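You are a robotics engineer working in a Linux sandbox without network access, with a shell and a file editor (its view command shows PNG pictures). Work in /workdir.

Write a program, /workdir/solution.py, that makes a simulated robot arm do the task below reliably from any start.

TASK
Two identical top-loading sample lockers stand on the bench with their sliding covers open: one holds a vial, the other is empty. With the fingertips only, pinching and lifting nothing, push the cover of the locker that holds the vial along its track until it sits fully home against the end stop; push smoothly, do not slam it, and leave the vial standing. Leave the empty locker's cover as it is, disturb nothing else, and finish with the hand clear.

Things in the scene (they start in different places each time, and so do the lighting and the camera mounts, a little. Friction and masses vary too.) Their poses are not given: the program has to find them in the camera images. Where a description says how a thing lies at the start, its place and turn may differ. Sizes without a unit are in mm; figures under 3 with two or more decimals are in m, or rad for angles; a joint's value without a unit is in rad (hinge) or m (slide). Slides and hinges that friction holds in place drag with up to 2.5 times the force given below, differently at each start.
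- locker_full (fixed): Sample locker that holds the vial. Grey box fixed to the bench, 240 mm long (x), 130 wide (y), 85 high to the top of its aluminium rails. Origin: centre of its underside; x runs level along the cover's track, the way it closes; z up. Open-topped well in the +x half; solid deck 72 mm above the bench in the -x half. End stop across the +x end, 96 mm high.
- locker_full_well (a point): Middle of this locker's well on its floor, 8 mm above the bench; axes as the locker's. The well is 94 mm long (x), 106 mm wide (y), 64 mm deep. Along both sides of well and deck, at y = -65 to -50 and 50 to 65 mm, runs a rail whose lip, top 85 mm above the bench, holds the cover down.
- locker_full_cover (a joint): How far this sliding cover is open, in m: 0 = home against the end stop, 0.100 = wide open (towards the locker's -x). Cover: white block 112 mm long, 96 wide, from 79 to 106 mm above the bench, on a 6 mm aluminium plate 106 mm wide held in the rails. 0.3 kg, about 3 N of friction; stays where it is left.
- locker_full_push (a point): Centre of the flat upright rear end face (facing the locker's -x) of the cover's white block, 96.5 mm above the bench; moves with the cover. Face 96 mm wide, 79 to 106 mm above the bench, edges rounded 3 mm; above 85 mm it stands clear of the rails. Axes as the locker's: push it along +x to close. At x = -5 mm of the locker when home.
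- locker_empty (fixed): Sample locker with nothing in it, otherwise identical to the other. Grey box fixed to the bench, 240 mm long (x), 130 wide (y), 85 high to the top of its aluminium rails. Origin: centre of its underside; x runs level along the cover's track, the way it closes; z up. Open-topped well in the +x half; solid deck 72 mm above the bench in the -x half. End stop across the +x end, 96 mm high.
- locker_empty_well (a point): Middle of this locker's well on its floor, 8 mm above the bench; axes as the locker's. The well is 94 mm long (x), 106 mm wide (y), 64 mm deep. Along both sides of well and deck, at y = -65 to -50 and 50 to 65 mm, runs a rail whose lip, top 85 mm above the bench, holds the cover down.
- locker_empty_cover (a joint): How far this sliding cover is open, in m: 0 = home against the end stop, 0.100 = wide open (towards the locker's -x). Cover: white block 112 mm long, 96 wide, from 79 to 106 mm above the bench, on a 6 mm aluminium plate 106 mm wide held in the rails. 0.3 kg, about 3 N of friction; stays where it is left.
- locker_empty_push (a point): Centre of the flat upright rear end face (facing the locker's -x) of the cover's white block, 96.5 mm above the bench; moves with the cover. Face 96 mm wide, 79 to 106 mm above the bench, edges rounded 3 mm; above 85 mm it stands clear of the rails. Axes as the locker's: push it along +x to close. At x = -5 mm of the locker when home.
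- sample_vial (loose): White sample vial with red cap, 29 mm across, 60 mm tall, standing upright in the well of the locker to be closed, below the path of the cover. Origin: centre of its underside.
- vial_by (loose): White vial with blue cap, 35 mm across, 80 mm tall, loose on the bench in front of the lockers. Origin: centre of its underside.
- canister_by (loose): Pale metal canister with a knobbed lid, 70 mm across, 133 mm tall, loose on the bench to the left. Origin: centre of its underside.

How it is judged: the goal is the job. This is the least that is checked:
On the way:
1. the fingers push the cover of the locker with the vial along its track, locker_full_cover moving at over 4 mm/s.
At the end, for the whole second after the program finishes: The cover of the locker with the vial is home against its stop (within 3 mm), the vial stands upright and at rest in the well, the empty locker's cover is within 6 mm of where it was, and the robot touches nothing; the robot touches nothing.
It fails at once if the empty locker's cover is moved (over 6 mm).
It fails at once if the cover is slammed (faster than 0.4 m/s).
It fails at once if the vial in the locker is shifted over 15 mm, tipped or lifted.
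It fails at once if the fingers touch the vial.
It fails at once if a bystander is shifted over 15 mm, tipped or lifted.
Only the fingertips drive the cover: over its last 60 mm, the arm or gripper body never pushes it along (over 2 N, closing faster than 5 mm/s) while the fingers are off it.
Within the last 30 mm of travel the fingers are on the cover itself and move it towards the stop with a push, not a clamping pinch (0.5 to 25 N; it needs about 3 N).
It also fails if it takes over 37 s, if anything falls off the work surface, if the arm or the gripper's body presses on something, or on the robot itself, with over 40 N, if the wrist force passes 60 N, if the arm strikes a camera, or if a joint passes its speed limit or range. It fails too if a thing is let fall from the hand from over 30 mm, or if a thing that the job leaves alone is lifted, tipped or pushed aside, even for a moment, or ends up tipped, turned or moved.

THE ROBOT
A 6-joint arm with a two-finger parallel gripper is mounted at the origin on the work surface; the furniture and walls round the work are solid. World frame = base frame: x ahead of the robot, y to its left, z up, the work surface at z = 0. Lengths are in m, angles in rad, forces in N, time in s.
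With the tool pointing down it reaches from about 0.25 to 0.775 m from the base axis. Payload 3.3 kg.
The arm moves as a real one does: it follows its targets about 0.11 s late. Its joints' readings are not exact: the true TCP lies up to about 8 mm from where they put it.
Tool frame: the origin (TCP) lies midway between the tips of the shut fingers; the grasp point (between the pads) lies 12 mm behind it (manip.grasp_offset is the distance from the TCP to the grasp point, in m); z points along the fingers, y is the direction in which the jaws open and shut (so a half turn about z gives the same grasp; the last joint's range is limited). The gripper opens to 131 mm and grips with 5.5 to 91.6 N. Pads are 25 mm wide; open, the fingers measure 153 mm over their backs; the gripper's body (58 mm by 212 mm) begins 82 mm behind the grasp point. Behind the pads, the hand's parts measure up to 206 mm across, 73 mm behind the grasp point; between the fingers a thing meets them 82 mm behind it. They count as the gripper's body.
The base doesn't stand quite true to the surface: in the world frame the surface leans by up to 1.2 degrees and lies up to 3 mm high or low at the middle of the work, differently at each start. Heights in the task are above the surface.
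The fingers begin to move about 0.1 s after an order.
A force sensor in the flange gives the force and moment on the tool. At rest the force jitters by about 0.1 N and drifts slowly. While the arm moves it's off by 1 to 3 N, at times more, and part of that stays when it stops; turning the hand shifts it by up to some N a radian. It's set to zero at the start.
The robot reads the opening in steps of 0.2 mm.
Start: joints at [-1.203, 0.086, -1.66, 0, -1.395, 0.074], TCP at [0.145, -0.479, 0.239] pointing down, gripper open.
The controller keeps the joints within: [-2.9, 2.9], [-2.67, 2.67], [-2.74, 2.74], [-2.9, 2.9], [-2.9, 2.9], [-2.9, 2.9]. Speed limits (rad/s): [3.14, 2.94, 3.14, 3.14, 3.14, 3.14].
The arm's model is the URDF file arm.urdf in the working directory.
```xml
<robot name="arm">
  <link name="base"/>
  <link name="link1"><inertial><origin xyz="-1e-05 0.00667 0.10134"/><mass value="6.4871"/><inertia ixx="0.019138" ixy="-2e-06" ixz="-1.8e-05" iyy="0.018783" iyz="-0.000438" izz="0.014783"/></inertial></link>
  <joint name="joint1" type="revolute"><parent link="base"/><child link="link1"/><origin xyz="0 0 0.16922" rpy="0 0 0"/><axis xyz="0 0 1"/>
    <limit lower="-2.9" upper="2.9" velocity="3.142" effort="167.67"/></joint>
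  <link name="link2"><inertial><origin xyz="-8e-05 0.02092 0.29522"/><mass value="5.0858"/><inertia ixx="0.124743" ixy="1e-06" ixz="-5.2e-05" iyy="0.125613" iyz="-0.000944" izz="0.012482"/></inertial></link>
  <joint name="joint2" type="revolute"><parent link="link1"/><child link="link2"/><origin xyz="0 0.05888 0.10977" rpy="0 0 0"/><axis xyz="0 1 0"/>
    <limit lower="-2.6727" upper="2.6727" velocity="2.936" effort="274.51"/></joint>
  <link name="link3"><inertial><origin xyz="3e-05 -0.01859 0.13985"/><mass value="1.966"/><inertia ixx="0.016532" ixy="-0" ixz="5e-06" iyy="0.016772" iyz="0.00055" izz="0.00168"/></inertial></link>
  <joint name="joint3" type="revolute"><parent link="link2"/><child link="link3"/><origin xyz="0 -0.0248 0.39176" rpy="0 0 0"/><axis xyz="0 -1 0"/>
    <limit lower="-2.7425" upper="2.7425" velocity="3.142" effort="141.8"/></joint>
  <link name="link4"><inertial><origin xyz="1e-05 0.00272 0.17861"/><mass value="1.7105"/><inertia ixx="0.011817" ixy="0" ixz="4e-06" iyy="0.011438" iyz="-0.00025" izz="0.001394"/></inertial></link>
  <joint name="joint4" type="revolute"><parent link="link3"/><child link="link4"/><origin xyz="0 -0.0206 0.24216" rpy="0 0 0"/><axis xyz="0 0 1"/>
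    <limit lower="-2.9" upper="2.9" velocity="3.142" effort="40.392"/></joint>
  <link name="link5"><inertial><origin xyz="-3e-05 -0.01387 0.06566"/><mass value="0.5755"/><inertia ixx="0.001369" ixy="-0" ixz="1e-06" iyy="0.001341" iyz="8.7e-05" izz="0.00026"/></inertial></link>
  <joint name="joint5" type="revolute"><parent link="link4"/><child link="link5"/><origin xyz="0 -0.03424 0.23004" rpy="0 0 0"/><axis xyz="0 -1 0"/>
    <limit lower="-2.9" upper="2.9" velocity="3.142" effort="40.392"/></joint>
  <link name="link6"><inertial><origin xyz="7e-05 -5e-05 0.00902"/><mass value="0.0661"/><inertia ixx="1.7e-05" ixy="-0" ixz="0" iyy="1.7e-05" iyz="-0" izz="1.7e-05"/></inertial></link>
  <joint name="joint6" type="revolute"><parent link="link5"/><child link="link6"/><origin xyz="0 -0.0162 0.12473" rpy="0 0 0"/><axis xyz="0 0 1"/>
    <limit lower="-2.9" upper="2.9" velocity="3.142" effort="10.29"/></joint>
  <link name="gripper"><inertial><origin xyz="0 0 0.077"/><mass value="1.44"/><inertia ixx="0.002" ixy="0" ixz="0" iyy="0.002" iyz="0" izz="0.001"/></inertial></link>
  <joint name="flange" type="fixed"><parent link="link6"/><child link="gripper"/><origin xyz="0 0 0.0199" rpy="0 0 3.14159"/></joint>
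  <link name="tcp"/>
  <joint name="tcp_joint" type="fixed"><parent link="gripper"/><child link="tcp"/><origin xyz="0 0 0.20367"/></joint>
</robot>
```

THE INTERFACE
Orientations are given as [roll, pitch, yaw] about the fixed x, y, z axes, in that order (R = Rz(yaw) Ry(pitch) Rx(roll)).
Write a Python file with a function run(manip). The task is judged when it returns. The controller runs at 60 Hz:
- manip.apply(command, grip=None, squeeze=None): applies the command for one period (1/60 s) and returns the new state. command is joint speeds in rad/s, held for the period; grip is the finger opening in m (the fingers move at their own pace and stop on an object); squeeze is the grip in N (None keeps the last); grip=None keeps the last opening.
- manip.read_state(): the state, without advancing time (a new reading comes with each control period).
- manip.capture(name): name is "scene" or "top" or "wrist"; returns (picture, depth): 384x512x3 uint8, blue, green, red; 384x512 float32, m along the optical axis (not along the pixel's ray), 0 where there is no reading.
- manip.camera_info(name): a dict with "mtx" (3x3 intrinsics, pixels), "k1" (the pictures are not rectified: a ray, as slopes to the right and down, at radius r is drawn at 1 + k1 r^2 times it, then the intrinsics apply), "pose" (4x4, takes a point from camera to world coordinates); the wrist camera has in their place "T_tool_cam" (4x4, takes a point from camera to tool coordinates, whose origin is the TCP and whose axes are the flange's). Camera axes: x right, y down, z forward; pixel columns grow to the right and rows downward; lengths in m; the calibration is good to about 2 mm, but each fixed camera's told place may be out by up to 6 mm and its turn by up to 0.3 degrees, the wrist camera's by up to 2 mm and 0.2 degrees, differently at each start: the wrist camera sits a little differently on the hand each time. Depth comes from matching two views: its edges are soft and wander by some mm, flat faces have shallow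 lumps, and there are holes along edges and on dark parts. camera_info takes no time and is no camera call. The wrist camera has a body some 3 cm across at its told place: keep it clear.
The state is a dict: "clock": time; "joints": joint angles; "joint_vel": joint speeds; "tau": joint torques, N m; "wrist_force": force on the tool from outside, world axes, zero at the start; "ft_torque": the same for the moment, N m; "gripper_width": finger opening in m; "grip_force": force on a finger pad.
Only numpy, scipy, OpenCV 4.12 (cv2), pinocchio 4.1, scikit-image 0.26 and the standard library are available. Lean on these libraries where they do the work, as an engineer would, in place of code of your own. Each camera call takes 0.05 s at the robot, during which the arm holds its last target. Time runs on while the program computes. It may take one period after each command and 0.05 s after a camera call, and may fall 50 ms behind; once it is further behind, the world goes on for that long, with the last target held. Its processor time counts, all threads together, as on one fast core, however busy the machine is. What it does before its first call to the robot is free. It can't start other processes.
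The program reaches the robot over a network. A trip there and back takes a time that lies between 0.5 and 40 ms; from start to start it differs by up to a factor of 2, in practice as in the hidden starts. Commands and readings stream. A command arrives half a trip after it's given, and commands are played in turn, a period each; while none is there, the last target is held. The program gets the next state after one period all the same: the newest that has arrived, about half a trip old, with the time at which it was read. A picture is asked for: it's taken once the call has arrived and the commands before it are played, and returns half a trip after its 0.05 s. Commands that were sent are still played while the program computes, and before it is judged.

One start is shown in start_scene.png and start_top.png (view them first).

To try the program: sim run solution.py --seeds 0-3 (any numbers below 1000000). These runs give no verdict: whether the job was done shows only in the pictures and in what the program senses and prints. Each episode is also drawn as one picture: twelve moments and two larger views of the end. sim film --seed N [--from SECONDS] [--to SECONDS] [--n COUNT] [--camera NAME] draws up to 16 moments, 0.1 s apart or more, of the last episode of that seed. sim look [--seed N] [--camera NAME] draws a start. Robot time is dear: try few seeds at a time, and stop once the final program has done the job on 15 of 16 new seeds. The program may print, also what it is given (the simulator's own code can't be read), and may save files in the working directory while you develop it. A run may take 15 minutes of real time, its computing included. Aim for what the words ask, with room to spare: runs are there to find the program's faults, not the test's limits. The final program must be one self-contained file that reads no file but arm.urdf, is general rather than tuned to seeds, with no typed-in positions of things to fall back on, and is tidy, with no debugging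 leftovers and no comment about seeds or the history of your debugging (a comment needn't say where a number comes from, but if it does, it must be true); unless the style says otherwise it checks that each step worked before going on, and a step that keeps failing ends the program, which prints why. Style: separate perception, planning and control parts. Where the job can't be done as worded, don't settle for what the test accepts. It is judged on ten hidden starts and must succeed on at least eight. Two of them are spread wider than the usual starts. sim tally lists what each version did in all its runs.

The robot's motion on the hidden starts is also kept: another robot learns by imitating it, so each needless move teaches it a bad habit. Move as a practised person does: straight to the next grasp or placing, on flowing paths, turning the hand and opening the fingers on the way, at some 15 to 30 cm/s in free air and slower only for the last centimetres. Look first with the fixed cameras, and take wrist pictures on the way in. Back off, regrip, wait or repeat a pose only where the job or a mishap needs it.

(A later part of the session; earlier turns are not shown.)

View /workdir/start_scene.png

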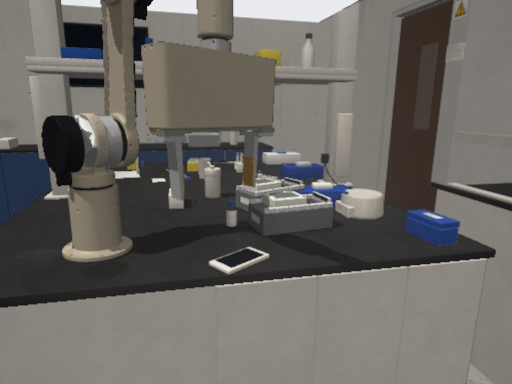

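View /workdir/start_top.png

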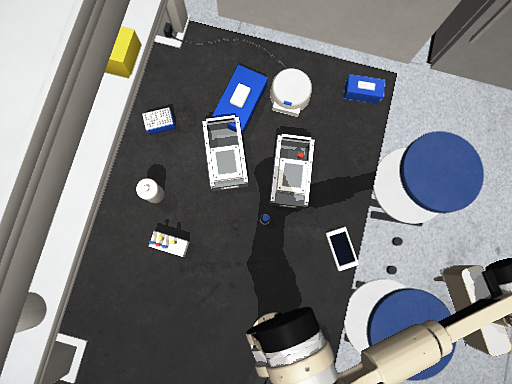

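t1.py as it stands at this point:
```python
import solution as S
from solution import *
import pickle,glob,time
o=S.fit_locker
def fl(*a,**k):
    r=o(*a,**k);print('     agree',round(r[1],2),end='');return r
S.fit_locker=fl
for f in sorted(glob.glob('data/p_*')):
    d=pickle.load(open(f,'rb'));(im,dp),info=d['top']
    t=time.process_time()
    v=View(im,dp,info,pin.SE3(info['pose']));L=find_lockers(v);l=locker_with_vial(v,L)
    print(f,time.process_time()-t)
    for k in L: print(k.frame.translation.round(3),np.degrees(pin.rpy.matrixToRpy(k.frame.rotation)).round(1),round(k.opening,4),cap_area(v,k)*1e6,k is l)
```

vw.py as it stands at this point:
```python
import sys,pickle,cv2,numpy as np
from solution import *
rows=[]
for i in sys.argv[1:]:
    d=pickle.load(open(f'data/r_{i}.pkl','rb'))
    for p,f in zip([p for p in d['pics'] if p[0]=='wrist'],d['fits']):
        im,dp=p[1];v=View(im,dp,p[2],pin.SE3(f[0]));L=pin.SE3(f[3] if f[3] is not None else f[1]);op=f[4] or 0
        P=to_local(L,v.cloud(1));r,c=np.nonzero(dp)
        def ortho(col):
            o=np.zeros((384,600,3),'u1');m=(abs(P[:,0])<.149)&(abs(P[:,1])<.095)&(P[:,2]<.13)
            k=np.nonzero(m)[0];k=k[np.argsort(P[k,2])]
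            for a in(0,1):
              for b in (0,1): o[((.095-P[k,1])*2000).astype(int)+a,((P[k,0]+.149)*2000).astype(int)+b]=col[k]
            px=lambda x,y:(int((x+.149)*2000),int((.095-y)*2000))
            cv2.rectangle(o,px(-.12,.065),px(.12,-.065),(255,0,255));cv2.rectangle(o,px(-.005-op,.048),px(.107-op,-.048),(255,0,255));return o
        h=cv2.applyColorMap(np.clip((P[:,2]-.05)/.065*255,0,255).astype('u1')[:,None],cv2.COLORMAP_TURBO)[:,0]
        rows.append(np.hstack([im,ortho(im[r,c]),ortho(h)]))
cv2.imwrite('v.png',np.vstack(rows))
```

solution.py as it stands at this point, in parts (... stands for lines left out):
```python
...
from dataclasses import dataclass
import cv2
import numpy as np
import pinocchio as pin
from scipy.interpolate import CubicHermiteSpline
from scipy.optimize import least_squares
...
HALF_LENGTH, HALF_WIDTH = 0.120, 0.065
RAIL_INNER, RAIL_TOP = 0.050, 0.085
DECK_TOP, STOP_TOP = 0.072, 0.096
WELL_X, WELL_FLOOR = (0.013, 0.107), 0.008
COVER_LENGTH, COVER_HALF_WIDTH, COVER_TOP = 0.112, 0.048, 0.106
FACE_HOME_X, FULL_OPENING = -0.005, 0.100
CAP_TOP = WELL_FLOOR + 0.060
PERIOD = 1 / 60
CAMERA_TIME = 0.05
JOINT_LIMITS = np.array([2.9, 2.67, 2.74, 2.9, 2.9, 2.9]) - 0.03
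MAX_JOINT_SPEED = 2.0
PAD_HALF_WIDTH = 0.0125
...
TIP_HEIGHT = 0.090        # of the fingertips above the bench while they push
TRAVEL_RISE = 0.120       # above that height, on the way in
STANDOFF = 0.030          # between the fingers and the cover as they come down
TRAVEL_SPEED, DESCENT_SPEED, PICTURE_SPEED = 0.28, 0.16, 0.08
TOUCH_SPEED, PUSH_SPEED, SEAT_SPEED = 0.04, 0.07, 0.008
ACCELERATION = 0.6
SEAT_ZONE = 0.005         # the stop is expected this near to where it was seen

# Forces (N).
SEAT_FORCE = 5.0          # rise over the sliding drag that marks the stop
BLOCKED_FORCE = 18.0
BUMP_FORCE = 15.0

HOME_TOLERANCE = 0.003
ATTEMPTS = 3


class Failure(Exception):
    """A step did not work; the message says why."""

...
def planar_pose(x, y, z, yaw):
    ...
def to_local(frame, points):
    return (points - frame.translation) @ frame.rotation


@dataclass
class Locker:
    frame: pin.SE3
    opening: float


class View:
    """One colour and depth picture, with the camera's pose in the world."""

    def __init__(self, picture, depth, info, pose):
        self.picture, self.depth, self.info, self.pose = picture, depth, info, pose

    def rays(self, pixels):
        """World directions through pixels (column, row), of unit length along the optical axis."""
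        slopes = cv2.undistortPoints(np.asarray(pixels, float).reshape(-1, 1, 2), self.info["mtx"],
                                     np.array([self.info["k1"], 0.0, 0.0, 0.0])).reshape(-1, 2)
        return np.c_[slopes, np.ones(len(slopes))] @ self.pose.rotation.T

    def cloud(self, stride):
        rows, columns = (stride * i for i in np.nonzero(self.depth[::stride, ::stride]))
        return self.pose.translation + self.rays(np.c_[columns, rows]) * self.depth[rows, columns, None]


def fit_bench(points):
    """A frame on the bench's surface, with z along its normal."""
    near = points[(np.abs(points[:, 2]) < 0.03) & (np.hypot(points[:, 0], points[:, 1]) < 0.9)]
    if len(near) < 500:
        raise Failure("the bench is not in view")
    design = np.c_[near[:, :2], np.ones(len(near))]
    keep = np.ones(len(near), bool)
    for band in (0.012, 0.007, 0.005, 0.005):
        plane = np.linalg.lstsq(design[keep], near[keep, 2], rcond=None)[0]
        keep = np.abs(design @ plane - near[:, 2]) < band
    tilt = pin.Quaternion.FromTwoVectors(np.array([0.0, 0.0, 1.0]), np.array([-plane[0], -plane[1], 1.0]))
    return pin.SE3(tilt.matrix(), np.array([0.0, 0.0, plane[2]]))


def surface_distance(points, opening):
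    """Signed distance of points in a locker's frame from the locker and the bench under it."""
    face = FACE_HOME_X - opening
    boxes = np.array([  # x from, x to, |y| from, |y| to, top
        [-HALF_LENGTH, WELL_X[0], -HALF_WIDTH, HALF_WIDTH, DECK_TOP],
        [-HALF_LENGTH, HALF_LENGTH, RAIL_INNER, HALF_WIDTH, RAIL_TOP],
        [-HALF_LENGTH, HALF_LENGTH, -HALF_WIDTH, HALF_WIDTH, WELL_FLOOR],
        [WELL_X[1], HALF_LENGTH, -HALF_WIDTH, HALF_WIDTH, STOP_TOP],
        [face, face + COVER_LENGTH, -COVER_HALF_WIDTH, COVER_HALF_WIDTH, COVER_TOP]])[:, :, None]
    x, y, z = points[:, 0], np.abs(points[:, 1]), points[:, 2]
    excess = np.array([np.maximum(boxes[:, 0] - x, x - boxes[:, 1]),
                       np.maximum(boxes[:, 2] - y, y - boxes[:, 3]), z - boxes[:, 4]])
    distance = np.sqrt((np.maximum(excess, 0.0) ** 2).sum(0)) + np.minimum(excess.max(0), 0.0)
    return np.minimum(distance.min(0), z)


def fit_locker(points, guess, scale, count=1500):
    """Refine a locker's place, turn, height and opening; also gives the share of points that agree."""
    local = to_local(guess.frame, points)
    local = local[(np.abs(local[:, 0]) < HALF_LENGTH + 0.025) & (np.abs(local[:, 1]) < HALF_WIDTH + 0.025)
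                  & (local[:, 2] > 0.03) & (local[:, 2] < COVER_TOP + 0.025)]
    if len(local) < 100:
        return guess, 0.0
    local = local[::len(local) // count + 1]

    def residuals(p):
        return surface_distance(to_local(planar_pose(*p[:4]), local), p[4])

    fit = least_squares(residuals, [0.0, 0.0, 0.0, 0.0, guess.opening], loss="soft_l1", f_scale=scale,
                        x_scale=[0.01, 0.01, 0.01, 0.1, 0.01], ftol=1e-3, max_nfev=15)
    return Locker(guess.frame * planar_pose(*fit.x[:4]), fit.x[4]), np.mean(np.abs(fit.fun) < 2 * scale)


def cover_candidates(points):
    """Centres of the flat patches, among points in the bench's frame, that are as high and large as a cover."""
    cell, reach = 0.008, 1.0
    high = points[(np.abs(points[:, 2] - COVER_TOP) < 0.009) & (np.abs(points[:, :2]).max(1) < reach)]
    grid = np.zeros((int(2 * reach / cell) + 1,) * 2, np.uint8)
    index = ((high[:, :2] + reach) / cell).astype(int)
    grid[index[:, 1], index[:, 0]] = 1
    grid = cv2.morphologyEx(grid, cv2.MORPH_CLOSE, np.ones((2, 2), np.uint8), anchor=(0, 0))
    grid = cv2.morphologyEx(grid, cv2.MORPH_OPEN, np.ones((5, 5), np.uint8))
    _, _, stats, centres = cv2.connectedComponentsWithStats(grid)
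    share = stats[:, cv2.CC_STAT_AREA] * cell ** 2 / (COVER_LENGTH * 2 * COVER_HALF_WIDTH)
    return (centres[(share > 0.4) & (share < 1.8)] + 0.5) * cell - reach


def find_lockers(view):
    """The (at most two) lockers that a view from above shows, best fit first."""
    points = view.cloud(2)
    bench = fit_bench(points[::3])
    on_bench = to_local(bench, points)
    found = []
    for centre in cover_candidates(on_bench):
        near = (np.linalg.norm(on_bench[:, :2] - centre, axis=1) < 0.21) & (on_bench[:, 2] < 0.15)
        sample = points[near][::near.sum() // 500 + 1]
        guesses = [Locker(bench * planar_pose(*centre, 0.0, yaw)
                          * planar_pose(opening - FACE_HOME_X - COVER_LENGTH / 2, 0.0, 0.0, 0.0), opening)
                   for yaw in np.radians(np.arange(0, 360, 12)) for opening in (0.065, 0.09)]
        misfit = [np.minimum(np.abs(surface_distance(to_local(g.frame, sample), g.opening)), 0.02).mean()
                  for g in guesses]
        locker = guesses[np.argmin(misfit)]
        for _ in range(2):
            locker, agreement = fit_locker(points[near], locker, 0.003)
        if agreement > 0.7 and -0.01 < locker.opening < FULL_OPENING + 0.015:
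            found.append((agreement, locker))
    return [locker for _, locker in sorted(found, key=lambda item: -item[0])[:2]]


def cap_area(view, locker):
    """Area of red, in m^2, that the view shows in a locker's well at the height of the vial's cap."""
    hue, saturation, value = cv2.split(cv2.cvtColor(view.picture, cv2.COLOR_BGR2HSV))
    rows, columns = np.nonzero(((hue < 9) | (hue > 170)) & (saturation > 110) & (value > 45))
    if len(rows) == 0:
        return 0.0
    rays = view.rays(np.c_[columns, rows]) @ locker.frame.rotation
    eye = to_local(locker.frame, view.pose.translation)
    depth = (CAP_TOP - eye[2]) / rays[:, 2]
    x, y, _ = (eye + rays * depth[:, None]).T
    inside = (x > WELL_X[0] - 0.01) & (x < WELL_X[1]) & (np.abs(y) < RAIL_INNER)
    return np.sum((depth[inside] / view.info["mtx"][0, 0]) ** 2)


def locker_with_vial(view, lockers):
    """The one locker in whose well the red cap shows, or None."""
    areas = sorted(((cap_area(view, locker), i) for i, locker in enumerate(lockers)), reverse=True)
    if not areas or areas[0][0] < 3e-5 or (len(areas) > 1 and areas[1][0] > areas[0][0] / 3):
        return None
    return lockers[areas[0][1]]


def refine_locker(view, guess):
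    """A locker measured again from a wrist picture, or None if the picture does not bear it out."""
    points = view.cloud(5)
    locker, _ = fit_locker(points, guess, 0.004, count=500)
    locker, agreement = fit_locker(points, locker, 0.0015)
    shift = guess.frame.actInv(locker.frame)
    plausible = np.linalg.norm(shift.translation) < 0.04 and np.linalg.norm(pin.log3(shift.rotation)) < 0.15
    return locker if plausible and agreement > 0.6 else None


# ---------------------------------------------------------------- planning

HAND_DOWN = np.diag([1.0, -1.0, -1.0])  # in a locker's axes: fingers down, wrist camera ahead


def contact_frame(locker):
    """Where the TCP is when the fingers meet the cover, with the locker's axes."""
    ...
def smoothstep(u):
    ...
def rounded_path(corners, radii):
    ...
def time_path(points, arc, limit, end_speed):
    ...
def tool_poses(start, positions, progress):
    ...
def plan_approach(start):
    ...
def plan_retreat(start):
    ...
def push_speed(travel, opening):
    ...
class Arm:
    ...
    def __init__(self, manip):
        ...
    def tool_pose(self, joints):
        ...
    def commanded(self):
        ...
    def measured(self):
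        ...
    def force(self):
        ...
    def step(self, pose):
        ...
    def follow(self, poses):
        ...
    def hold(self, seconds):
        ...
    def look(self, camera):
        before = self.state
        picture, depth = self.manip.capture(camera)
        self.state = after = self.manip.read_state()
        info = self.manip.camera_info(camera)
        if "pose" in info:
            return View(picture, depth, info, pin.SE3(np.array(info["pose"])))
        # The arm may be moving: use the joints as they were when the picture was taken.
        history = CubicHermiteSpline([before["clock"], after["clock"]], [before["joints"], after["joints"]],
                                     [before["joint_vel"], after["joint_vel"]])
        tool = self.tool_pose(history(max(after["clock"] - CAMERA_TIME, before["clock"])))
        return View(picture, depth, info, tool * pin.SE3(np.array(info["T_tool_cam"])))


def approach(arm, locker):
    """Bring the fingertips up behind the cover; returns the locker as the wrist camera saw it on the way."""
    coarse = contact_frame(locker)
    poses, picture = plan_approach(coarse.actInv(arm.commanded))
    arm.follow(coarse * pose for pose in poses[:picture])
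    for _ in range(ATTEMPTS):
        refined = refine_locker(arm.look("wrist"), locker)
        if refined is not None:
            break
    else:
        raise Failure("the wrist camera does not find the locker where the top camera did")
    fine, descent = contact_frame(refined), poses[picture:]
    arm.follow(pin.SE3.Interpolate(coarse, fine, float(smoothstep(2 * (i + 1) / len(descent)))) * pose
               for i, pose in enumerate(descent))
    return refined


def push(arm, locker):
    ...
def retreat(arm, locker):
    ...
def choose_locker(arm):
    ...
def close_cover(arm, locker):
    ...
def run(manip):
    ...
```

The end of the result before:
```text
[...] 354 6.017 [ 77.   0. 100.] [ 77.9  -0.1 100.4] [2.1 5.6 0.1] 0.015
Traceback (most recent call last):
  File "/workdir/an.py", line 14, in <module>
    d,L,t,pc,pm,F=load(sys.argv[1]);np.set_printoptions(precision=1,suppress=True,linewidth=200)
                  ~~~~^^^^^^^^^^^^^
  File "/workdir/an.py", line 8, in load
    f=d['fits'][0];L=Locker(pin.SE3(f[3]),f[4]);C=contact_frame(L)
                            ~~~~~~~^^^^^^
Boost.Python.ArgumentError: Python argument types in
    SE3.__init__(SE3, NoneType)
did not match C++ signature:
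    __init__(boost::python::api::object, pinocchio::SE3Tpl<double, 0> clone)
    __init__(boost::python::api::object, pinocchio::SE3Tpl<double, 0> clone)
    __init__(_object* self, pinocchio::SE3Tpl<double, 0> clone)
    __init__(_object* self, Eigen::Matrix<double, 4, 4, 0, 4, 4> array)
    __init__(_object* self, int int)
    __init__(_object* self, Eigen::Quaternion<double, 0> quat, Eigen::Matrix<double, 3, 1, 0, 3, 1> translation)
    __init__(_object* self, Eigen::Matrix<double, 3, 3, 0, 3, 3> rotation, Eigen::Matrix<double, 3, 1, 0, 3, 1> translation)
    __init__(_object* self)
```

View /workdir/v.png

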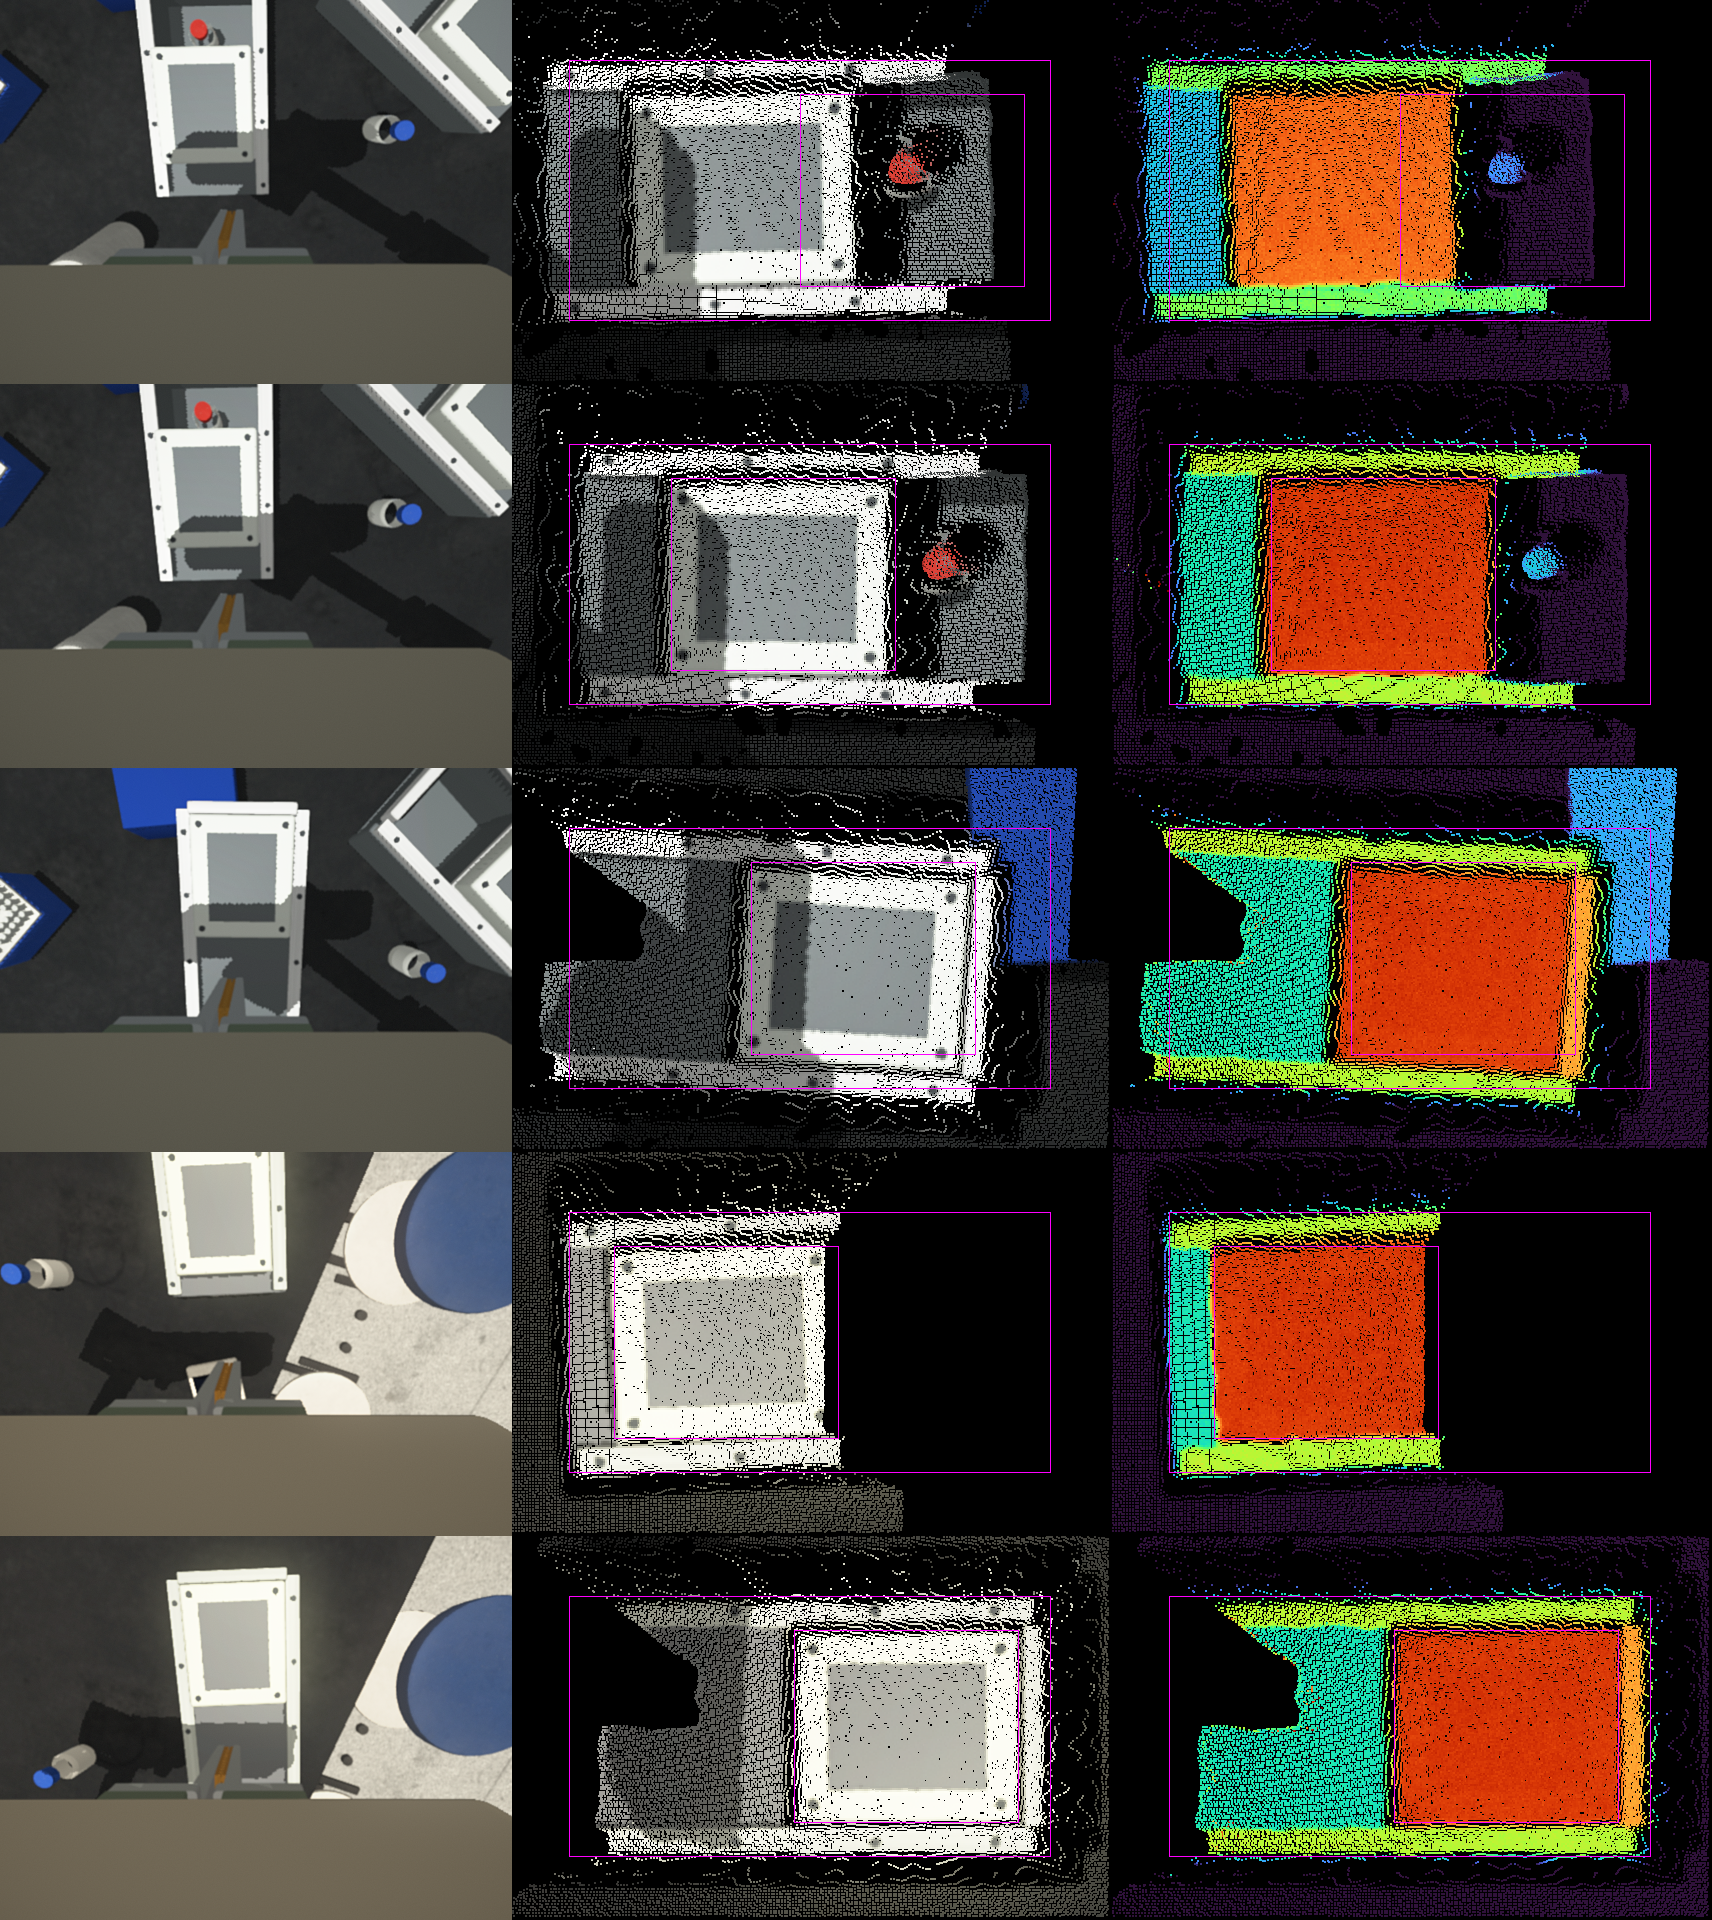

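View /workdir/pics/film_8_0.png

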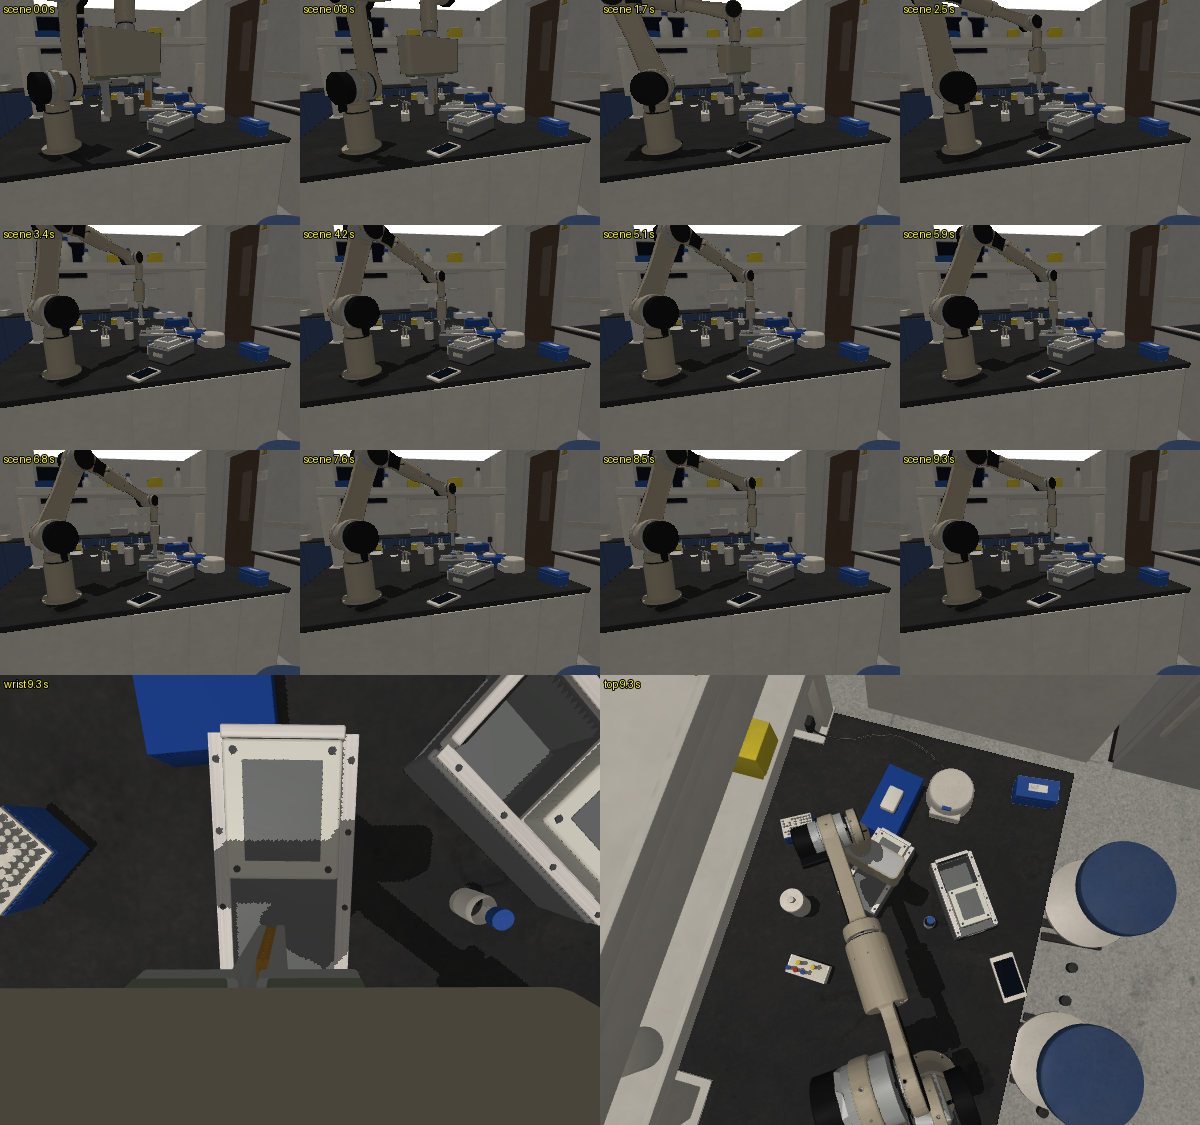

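```bash
cd /workdir; python3 - <<'E'
s=open('solution.py').read()
a=s.index('class View:');b=s.index('def fit_bench')
s=s[:a]+'''class View:
    """One colour and depth picture, with the camera's pose in the world and a world point per depth pixel."""

    def __init__(self, picture, depth, info, pose, stride):
        self.picture, self.info, self.pose = picture, info, pose
        rows, columns = np.mgrid[:depth.shape[0]:stride, :depth.shape[1]:stride]
        depth = depth[::stride, ::stride]
        rays = self.rays(np.c_[columns.ravel(), rows.ravel()]).reshape(*depth.shape, 3)
        self.points = pose.translation + rays * depth[..., None]
        self.valid = depth > 0

    def rays(self, pixels):
        """World directions through pixels (column, row), of unit length along the optical axis."""
        slopes = cv2.undistortPoints(np.asarray(pixels, float).reshape(-1, 1, 2), self.info["mtx"],
                                     np.array([self.info["k1"], 0.0, 0.0, 0.0])).reshape(-1, 2)
        return np.c_[slopes, np.ones(len(slopes))] @ self.pose.rotation.T


'''+s[b:]
a=s.index('def surface_distance');b=s.index('def cover_candidates')
s=s[:a]+'''def top_faces(opening):
    """A locker's level faces, lowest first, each as (height, x from, x to, |y| from, |y| to)."""
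    face = FACE_HOME_X - opening
    return [(DECK_TOP, -HALF_LENGTH, WELL_X[0], -HALF_WIDTH, HALF_WIDTH),
            (RAIL_TOP, -HALF_LENGTH, HALF_LENGTH, RAIL_INNER, HALF_WIDTH),
            (STOP_TOP, WELL_X[1], HALF_LENGTH, -RAIL_INNER, RAIL_INNER),
            (COVER_TOP, face, face + COVER_LENGTH, -COVER_HALF_WIDTH, COVER_HALF_WIDTH)]


def outline_distance(points, face):
    """How far points lie outside (+) or inside (-) a face's outline, seen from above."""
    _, x_from, x_to, y_from, y_to = face
    x, y = points[:, 0], np.abs(points[:, 1])
    return np.maximum(np.maximum(x_from - x, x - x_to), np.maximum(y_from - y, y - y_to))


def height_error(points, locker):
    """How far world points lie above or below the locker, or the bench round it."""
    local = to_local(locker.frame, points)
    expected = np.zeros(len(local))
    for face in top_faces(locker.opening):
        expected[outline_distance(local, face) < 0] = face[0]
    return np.abs(local[:, 2] - expected)


def face_rims(height, known):
    """For each top face, a mask of the pixels where a surface at its height falls away."""
    small, large = np.ones((3, 3), np.uint8), np.ones((5, 5), np.uint8)
    highest_near = cv2.dilate(height, large)
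    rims = []
    for top, *_ in top_faces(0.0):
        on_face = height > top - 0.006
        filled = cv2.morphologyEx(on_face.astype(np.uint8), cv2.MORPH_CLOSE, small)
        rims.append(on_face & (cv2.erode(filled, small) == 0) & (np.abs(highest_near - top) < 0.006) & known)
    return rims


def fit_locker(view, guess):
    """A locker's place, turn, height and opening from the rims of its faces; None if they do not fit."""
    local = to_local(guess.frame, view.points)
    near = view.valid & (np.abs(local[..., 0]) < HALF_LENGTH + 0.04) & (np.abs(local[..., 1]) < HALF_WIDTH + 0.04)
    column, row, width, depth = cv2.boundingRect(near.astype(np.uint8))
    crop = np.s_[row:row + depth, column:column + width]
    local, near, valid = local[crop], near[crop], view.valid[crop]

    points = local[near]
    on_cover = points[outline_distance(points, top_faces(guess.opening)[-1]) < -0.015, 2]
    if len(on_cover) < 50:
        return None
    lift = np.median(on_cover) - COVER_TOP
    height = np.where(valid, local[..., 2] - lift, 0.0).astype(np.float32)
    behind_hand = cv2.dilate((height > COVER_TOP + 0.04).astype(np.uint8), np.ones((9, 9), np.uint8)) > 0
    rims = [local[rim] for rim in face_rims(height, near & ~behind_hand)]
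    if len(rims[-1]) < 30:
        return None

    def residuals(p):
        frame = planar_pose(p[0], p[1], 0.0, p[2])
        return np.concatenate([outline_distance(to_local(frame, rim), face)
                               for rim, face in zip(rims, top_faces(p[3]))])

    # The cover's broad outline comes first: from there the narrow rails and stop cannot be mismatched.
    cover = least_squares(lambda p: residuals([0.0, *p])[-len(rims[-1]):], [0.0, 0.0, guess.opening],
                          loss="soft_l1", f_scale=0.002, x_scale=[0.01, 0.2, 0.01], ftol=1e-3)
    starts = [[x, *cover.x[:2], cover.x[2] + x] for x in np.arange(-0.03, 0.031, 0.003)]
    start = min(starts, key=lambda p: np.minimum(np.abs(residuals(p)), 0.005).sum())
    x, y, yaw, opening = least_squares(residuals, start, loss="cauchy", f_scale=0.002,
                                       x_scale=[0.01, 0.01, 0.2, 0.01], ftol=1e-4).x
    locker = Locker(guess.frame * planar_pose(x, y, lift, yaw), opening)

    points = view.points[crop][near]
    local = to_local(locker.frame, points)
    within = (np.abs(local[:, 0]) < HALF_LENGTH) & (np.abs(local[:, 1]) < HALF_WIDTH) & (local[:, 2] < 0.13)
    locker.agreement = np.mean(height_error(points[within], locker) < 0.011)
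    return locker if locker.agreement > MIN_AGREEMENT and -0.01 < opening < FULL_OPENING + 0.01 else None


'''+s[b:]
a=s.index('def find_lockers');b=s.index('def cap_area')
s=s[:a]+'''def find_lockers(view):
    """The (at most two) lockers that a view from above shows, best fit first."""
    points = view.points[::2, ::2][view.valid[::2, ::2]]
    bench = fit_bench(points[::3])
    on_bench = to_local(bench, points)
    found = []
    for centre in cover_candidates(on_bench):
        near = (np.linalg.norm(on_bench[:, :2] - centre, axis=1) < 0.19) & (on_bench[:, 2] < 0.15)
        sample = points[near][::near.sum() // 800 + 1]
        guesses = [Locker(bench * planar_pose(*centre, 0.0, yaw)
                          * planar_pose(opening - FACE_HOME_X - COVER_LENGTH / 2, 0.0, 0.0, 0.0), opening)
                   for yaw in np.radians(np.arange(0, 360, 6)) for opening in (0.05, 0.07, 0.09)]
        guess = min(guesses, key=lambda g: np.minimum(height_error(sample, g), 0.03).sum())
        found.append(fit_locker(view, guess))
    return sorted(filter(None, found), key=lambda locker: -locker.agreement)[:2]


'''+s[b:]
a=s.index('def refine_locker');b=s.index('# ---------------------------------------------------------------- planning')
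s=s[:a]+s[b:]
s=s.replace('refine_locker','fit_locker').replace('    opening: float\n','    opening: float\n    agreement: float = 0.0  # share of the depth readings that bear the fit out\n')
s=s.replace('HOME_TOLERANCE =','MIN_AGREEMENT = 0.5\nHOME_TOLERANCE =')
s=s.replace('pin.SE3(np.array(info["pose"])))','pin.SE3(np.array(info["pose"])), stride=1)').replace('pin.SE3(np.array(info["T_tool_cam"])))','pin.SE3(np.array(info["T_tool_cam"])), stride=2)')
open('solution.py','w').write(s)
w=open('wrap.txt').read().replace('refine_locker','fit_locker').replace("o=orig(v, gs); fits.append(","o=orig(v, gs)\n        if 'pose' in v.info: return o\n        fits.append(")
open('wrap.txt','w').write(w)
E
cat > t1.py <<'E'
from solution import *
import pickle,glob,time
def sh(k): return (k.frame.translation.round(4),np.degrees(pin.rpy.matrixToRpy(k.frame.rotation)).round(1),round(k.opening,4),round(k.agreement,2)) if k else None
for f in sorted(glob.glob('data/p_*')):
    d=pickle.load(open(f,'rb'));(im,dp),info=d['top']
    t=time.process_time()
    v=View(im,dp,info,pin.SE3(info['pose']),1);L=find_lockers(v);l=locker_with_vial(v,L)
    print(f,time.process_time()-t)
    for k in L: print(*sh(k),round(cap_area(v,k)*1e6),k is l)
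rng=np.random.default_rng(0)
for f in sorted(glob.glob('data/r_*')):
    d=pickle.load(open(f,'rb'));print(f)
    for p,ft in zip(d['pics'][1:],d['fits']):
        t=time.process_time()
        v=View(*p[1],p[2],pin.SE3(ft[0]),2);g=Locker(pin.SE3(ft[1]),ft[2]);k=fit_locker(v,g);t=time.process_time()-t
        E=[]
        for _ in range(30):
            o=fit_locker(v,Locker(k.frame*planar_pose(*rng.uniform(-.02,.02,3),rng.uniform(-.06,.06)),k.opening+rng.uniform(-.006,.006)))
            E.append(np.r_[k.frame.actInv(o.frame).translation,o.opening-k.opening] if o else [9]*4)
        print(*sh(k),round(t,3),(abs(np.array(E)).max(0)*1e3).round(1))
        ft=d['fits'][[x is ft for x in d['fits']].index(True)]
E
OMP_NUM_THREADS=1 python3 t1.py
sed -i 's/v=View(im,dp,p\[2\],pin.SE3(f\[0\]));L=.*/v=View(im,dp,p[2],pin.SE3(f[0]),1);k=fit_locker(View(im,dp,p[2],pin.SE3(f[0]),2),Locker(pin.SE3(f[1]),f[2]));L=k.frame;op=k.opening/; s/v.cloud(1)/v.points[v.valid]/' vw.py; python3 vw.py 2964407 3185308
```

View /workdir/v.png

```text
data/p_2695641.pkl 0.5873318890000001
[ 0.6041  0.2615 -0.0014] [  0.6  -0.9 -26.9] 0.1004 0.66 0 False
[ 0.5582 -0.1141 -0.0021] [  0.4  -1.  -13.8] 0.0854 0.63 247 True
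data/p_2728705.pkl 0.2731926899999999
[ 0.638   0.1826 -0.0037] [  0.8   0.6 -28.1] 0.0917 0.62 0 False
[ 0.558  -0.1918 -0.0109] [  0.8   0.6 -31.5] 0.1088 0.55 267 True
data/p_2770739.pkl 0.2550259330000002
[ 6.168e-01 -1.122e-01 -6.000e-04] [  0.8   0.4 -43.3] 0.092 0.66 0 False
[0.5596 0.1643 0.0032] [  0.9   0.1 -24.8] 0.0955 0.62 323 True
data/p_2964407.pkl 0.1823800040000001
[0.6246 0.16   0.0069] [  0.5   0.4 -28.2] 0.0708 0.66 280 True
[ 0.5492 -0.0973  0.0018] [ 0.6 -0.1 21.2] 0.0891 0.65 0 False
data/p_3140663.pkl 0.4488157529999999
[ 0.6413  0.1653 -0.0037] [ -0.6   0.6 -30.2] 0.0921 0.62 294 True
[ 0.611  -0.0614 -0.0036] [ -0.4   0.7 -18.1] 0.0941 0.61 0 False
data/p_3185308.pkl 0.14550926200000003
[ 0.5934 -0.2207 -0.0017] [0.2 1.  6.2] 0.1056 0.58 300 True
[ 6.021e-01  1.900e-01 -5.000e-04] [ 0.   1.1 -5.4] 0.0922 0.57 0 False
data/r_2964407.pkl
[0.6134 0.1667 0.001 ] [  0.5   0.4 -29.7] 0.0749 0.89 0.028 [9000. 9000. 9000. 9000.]
[0.6134 0.1667 0.001 ] [  0.5   0.4 -29.5] 0.0759 0.89 0.027 [9000. 9000. 9000. 9000.]
[0.6081 0.1679 0.0012] [  0.5   0.4 -29. ] -0.0031 0.98 0.024 [9000. 9000. 9000. 9000.]
data/r_3185308.pkl
[ 0.5951 -0.2158 -0.0028] [0.3 1.  9.3] 0.0926 0.97 0.025 [0.  0.1 0.3 0. ]
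[ 0.5895 -0.2187 -0.0026] [0.3 1.  9.7] -0.0027 0.98 0.038 [9000. 9000. 9000. 9000.]
```

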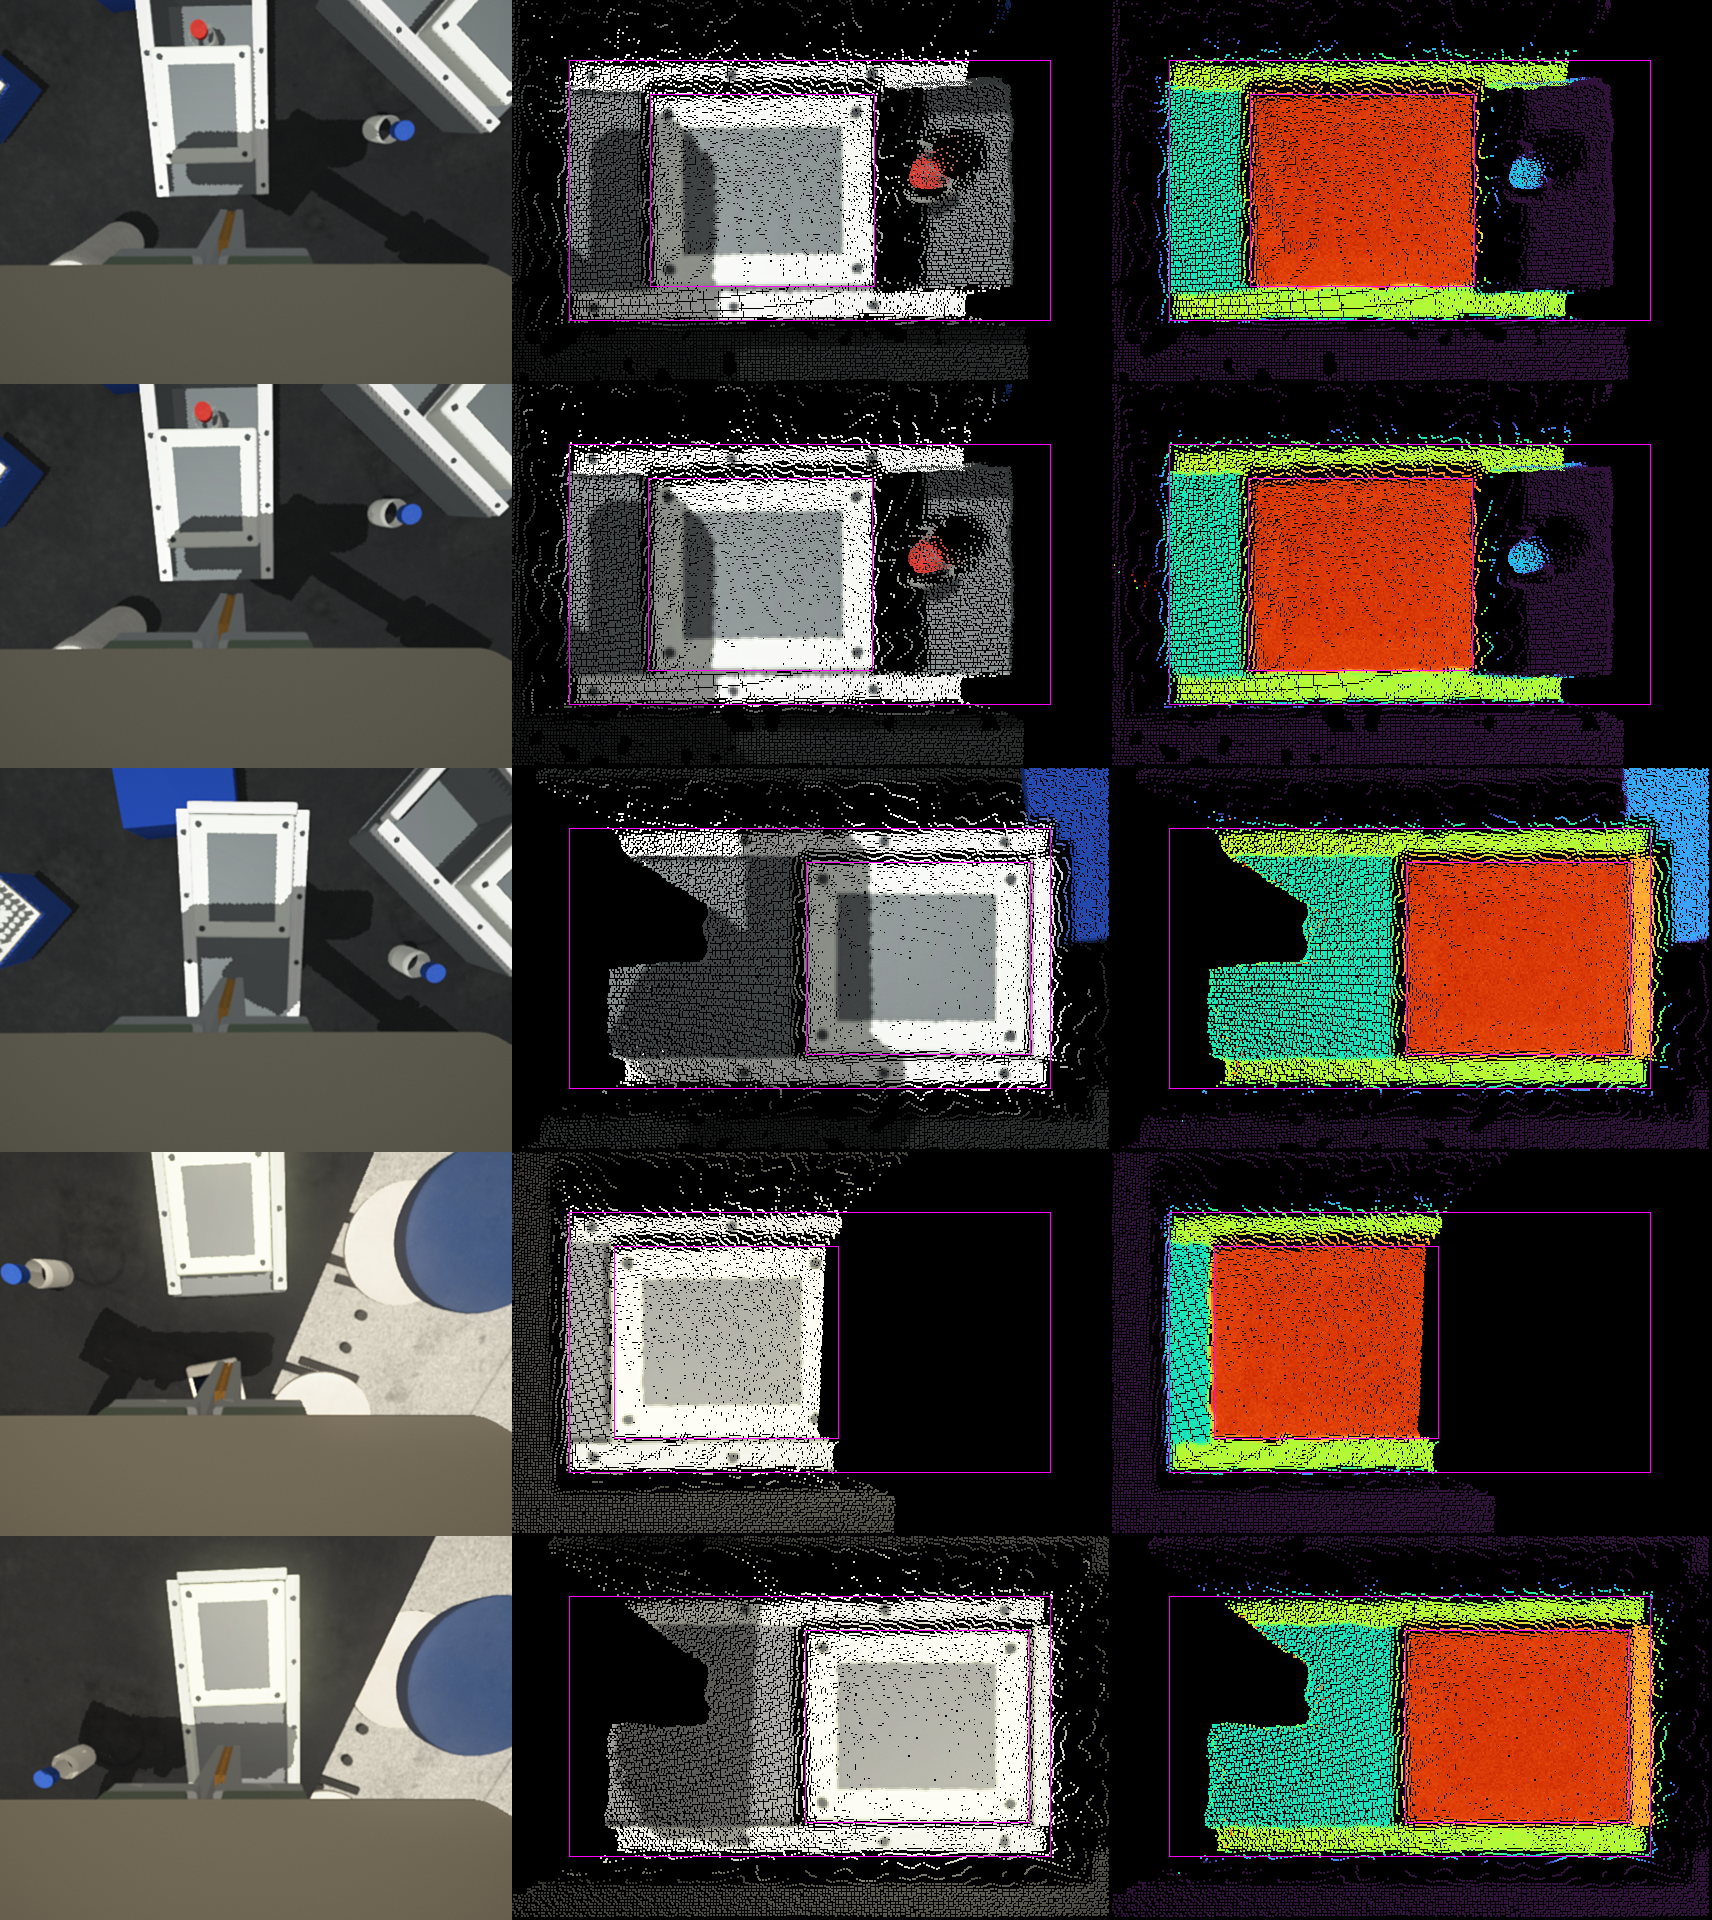

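```bash
cd /workdir; cat > t3.py <<'E'
import solution as S
from solution import *
import pickle,glob
np.set_printoptions(precision=4,suppress=True)
o=S.least_squares;log=[]
def ls(f,x0,**k):
    r=o(f,x0,**k);log.append((np.array(x0),r.x,r.nfev,r.status));return r
S.least_squares=ls
rng=np.random.default_rng(0)
d=pickle.load(open('data/r_2964407.pkl','rb'))
for p,ft in zip(d['pics'][1:],d['fits']):
    v=View(*p[1],p[2],pin.SE3(ft[0]),2);k=fit_locker(v,Locker(pin.SE3(ft[1]),ft[2]))
    for _ in range(30):
        log.clear();e=rng.uniform(-.02,.02,3)
        r=fit_locker(v,Locker(k.frame*planar_pose(*e,rng.uniform(-.06,.06)),k.opening+rng.uniform(-.006,.006)))
        if not r: print(e,log)
E
python3 t3.py
```

```text
[-0.0189 -0.015   0.0068] [(array([0.    , 0.    , 0.0763]), array([-0.0359, -0.0295,  0.0592]), 10, 2), (array([-0.03  , -0.0359, -0.0295,  0.0292]), array([-0.1714, -0.0307, -0.0295, -0.1122]), 12, 2)]
[-0.0196 -0.0054 -0.0169] [(array([0.    , 0.    , 0.0732]), array([-0.0403, -0.0316,  0.059 ]), 9, 2), (array([ 0.009 , -0.0403, -0.0316,  0.068 ]), array([ 0.0527, -0.0397, -0.0299,  0.1116]), 8, 2)]
[-0.0122  0.001   0.0009] [(array([0.    , 0.    , 0.0817]), array([-0.0386,  0.0345,  0.0636]), 11, 2), (array([-0.03  , -0.0386,  0.0345,  0.0336]), array([-0.1759, -0.0398,  0.0345, -0.1122]), 9, 2)]
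[-0.0127  0.0185  0.012 ] [(array([0.    , 0.    , 0.0797]), array([-0.049 , -0.0115,  0.065 ]), 11, 2), (array([-0.03  , -0.049 , -0.0115,  0.035 ]), array([-0.1775, -0.0459, -0.0113, -0.1125]), 15, 2)]
[-0.0132 -0.0043  0.0101] [(array([ 0.   ,  0.   , -0.002]), array([-0.008 ,  0.0186, -0.0175]), 9, 2), (array([-0.003 , -0.008 ,  0.0186, -0.0205]), array([-0.0045, -0.008 ,  0.0164, -0.022 ]), 5, 2)]
[-0.0149  0.009  -0.0088] [(array([0.    , 0.    , 0.0013]), array([-0.0238,  0.0454, -0.02  ]), 11, 2), (array([-0.003 , -0.0238,  0.0454, -0.023 ]), array([-0.0019, -0.025 ,  0.0449, -0.0219]), 6, 2)]
[-0.0195  0.0085  0.0087] [(array([ 0.    ,  0.    , -0.0018]), array([-0.0213, -0.0096, -0.0233]), 12, 2), (array([-0.    , -0.0213, -0.0096, -0.0233]), array([ 0.0013, -0.0224, -0.0099, -0.0219]), 6, 2)]
[-0.0171 -0.0101  0.003 ] [(array([0.    , 0.    , 0.0028]), array([-0.0031,  0.0216, -0.0213]), 10, 2), (array([-0.    , -0.0031,  0.0216, -0.0213]), array([-0.0006, -0.0047,  0.0206, -0.0219]), 6, 2)]
[-0.0193  0.0032 -0.0124] [(array([ 0.    ,  0.    , -0.0078]), array([-0.0173, -0.0486, -0.0225]), 10, 2), (array([-0.    , -0.0173, -0.0486, -0.0225]), array([ 0.0006, -0.0178, -0.049 , -0.0219]), 4, 2)]
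[-0.0184 -0.0122  0.0178] [(array([0.    , 0.    , 0.0011]), array([-0.0014,  0.0497, -0.0226]), 13, 2), (array([-0.    , -0.0014,  0.0497, -0.0226]), array([ 0.0008, -0.0023,  0.0486, -0.0219]), 5, 2)]
```

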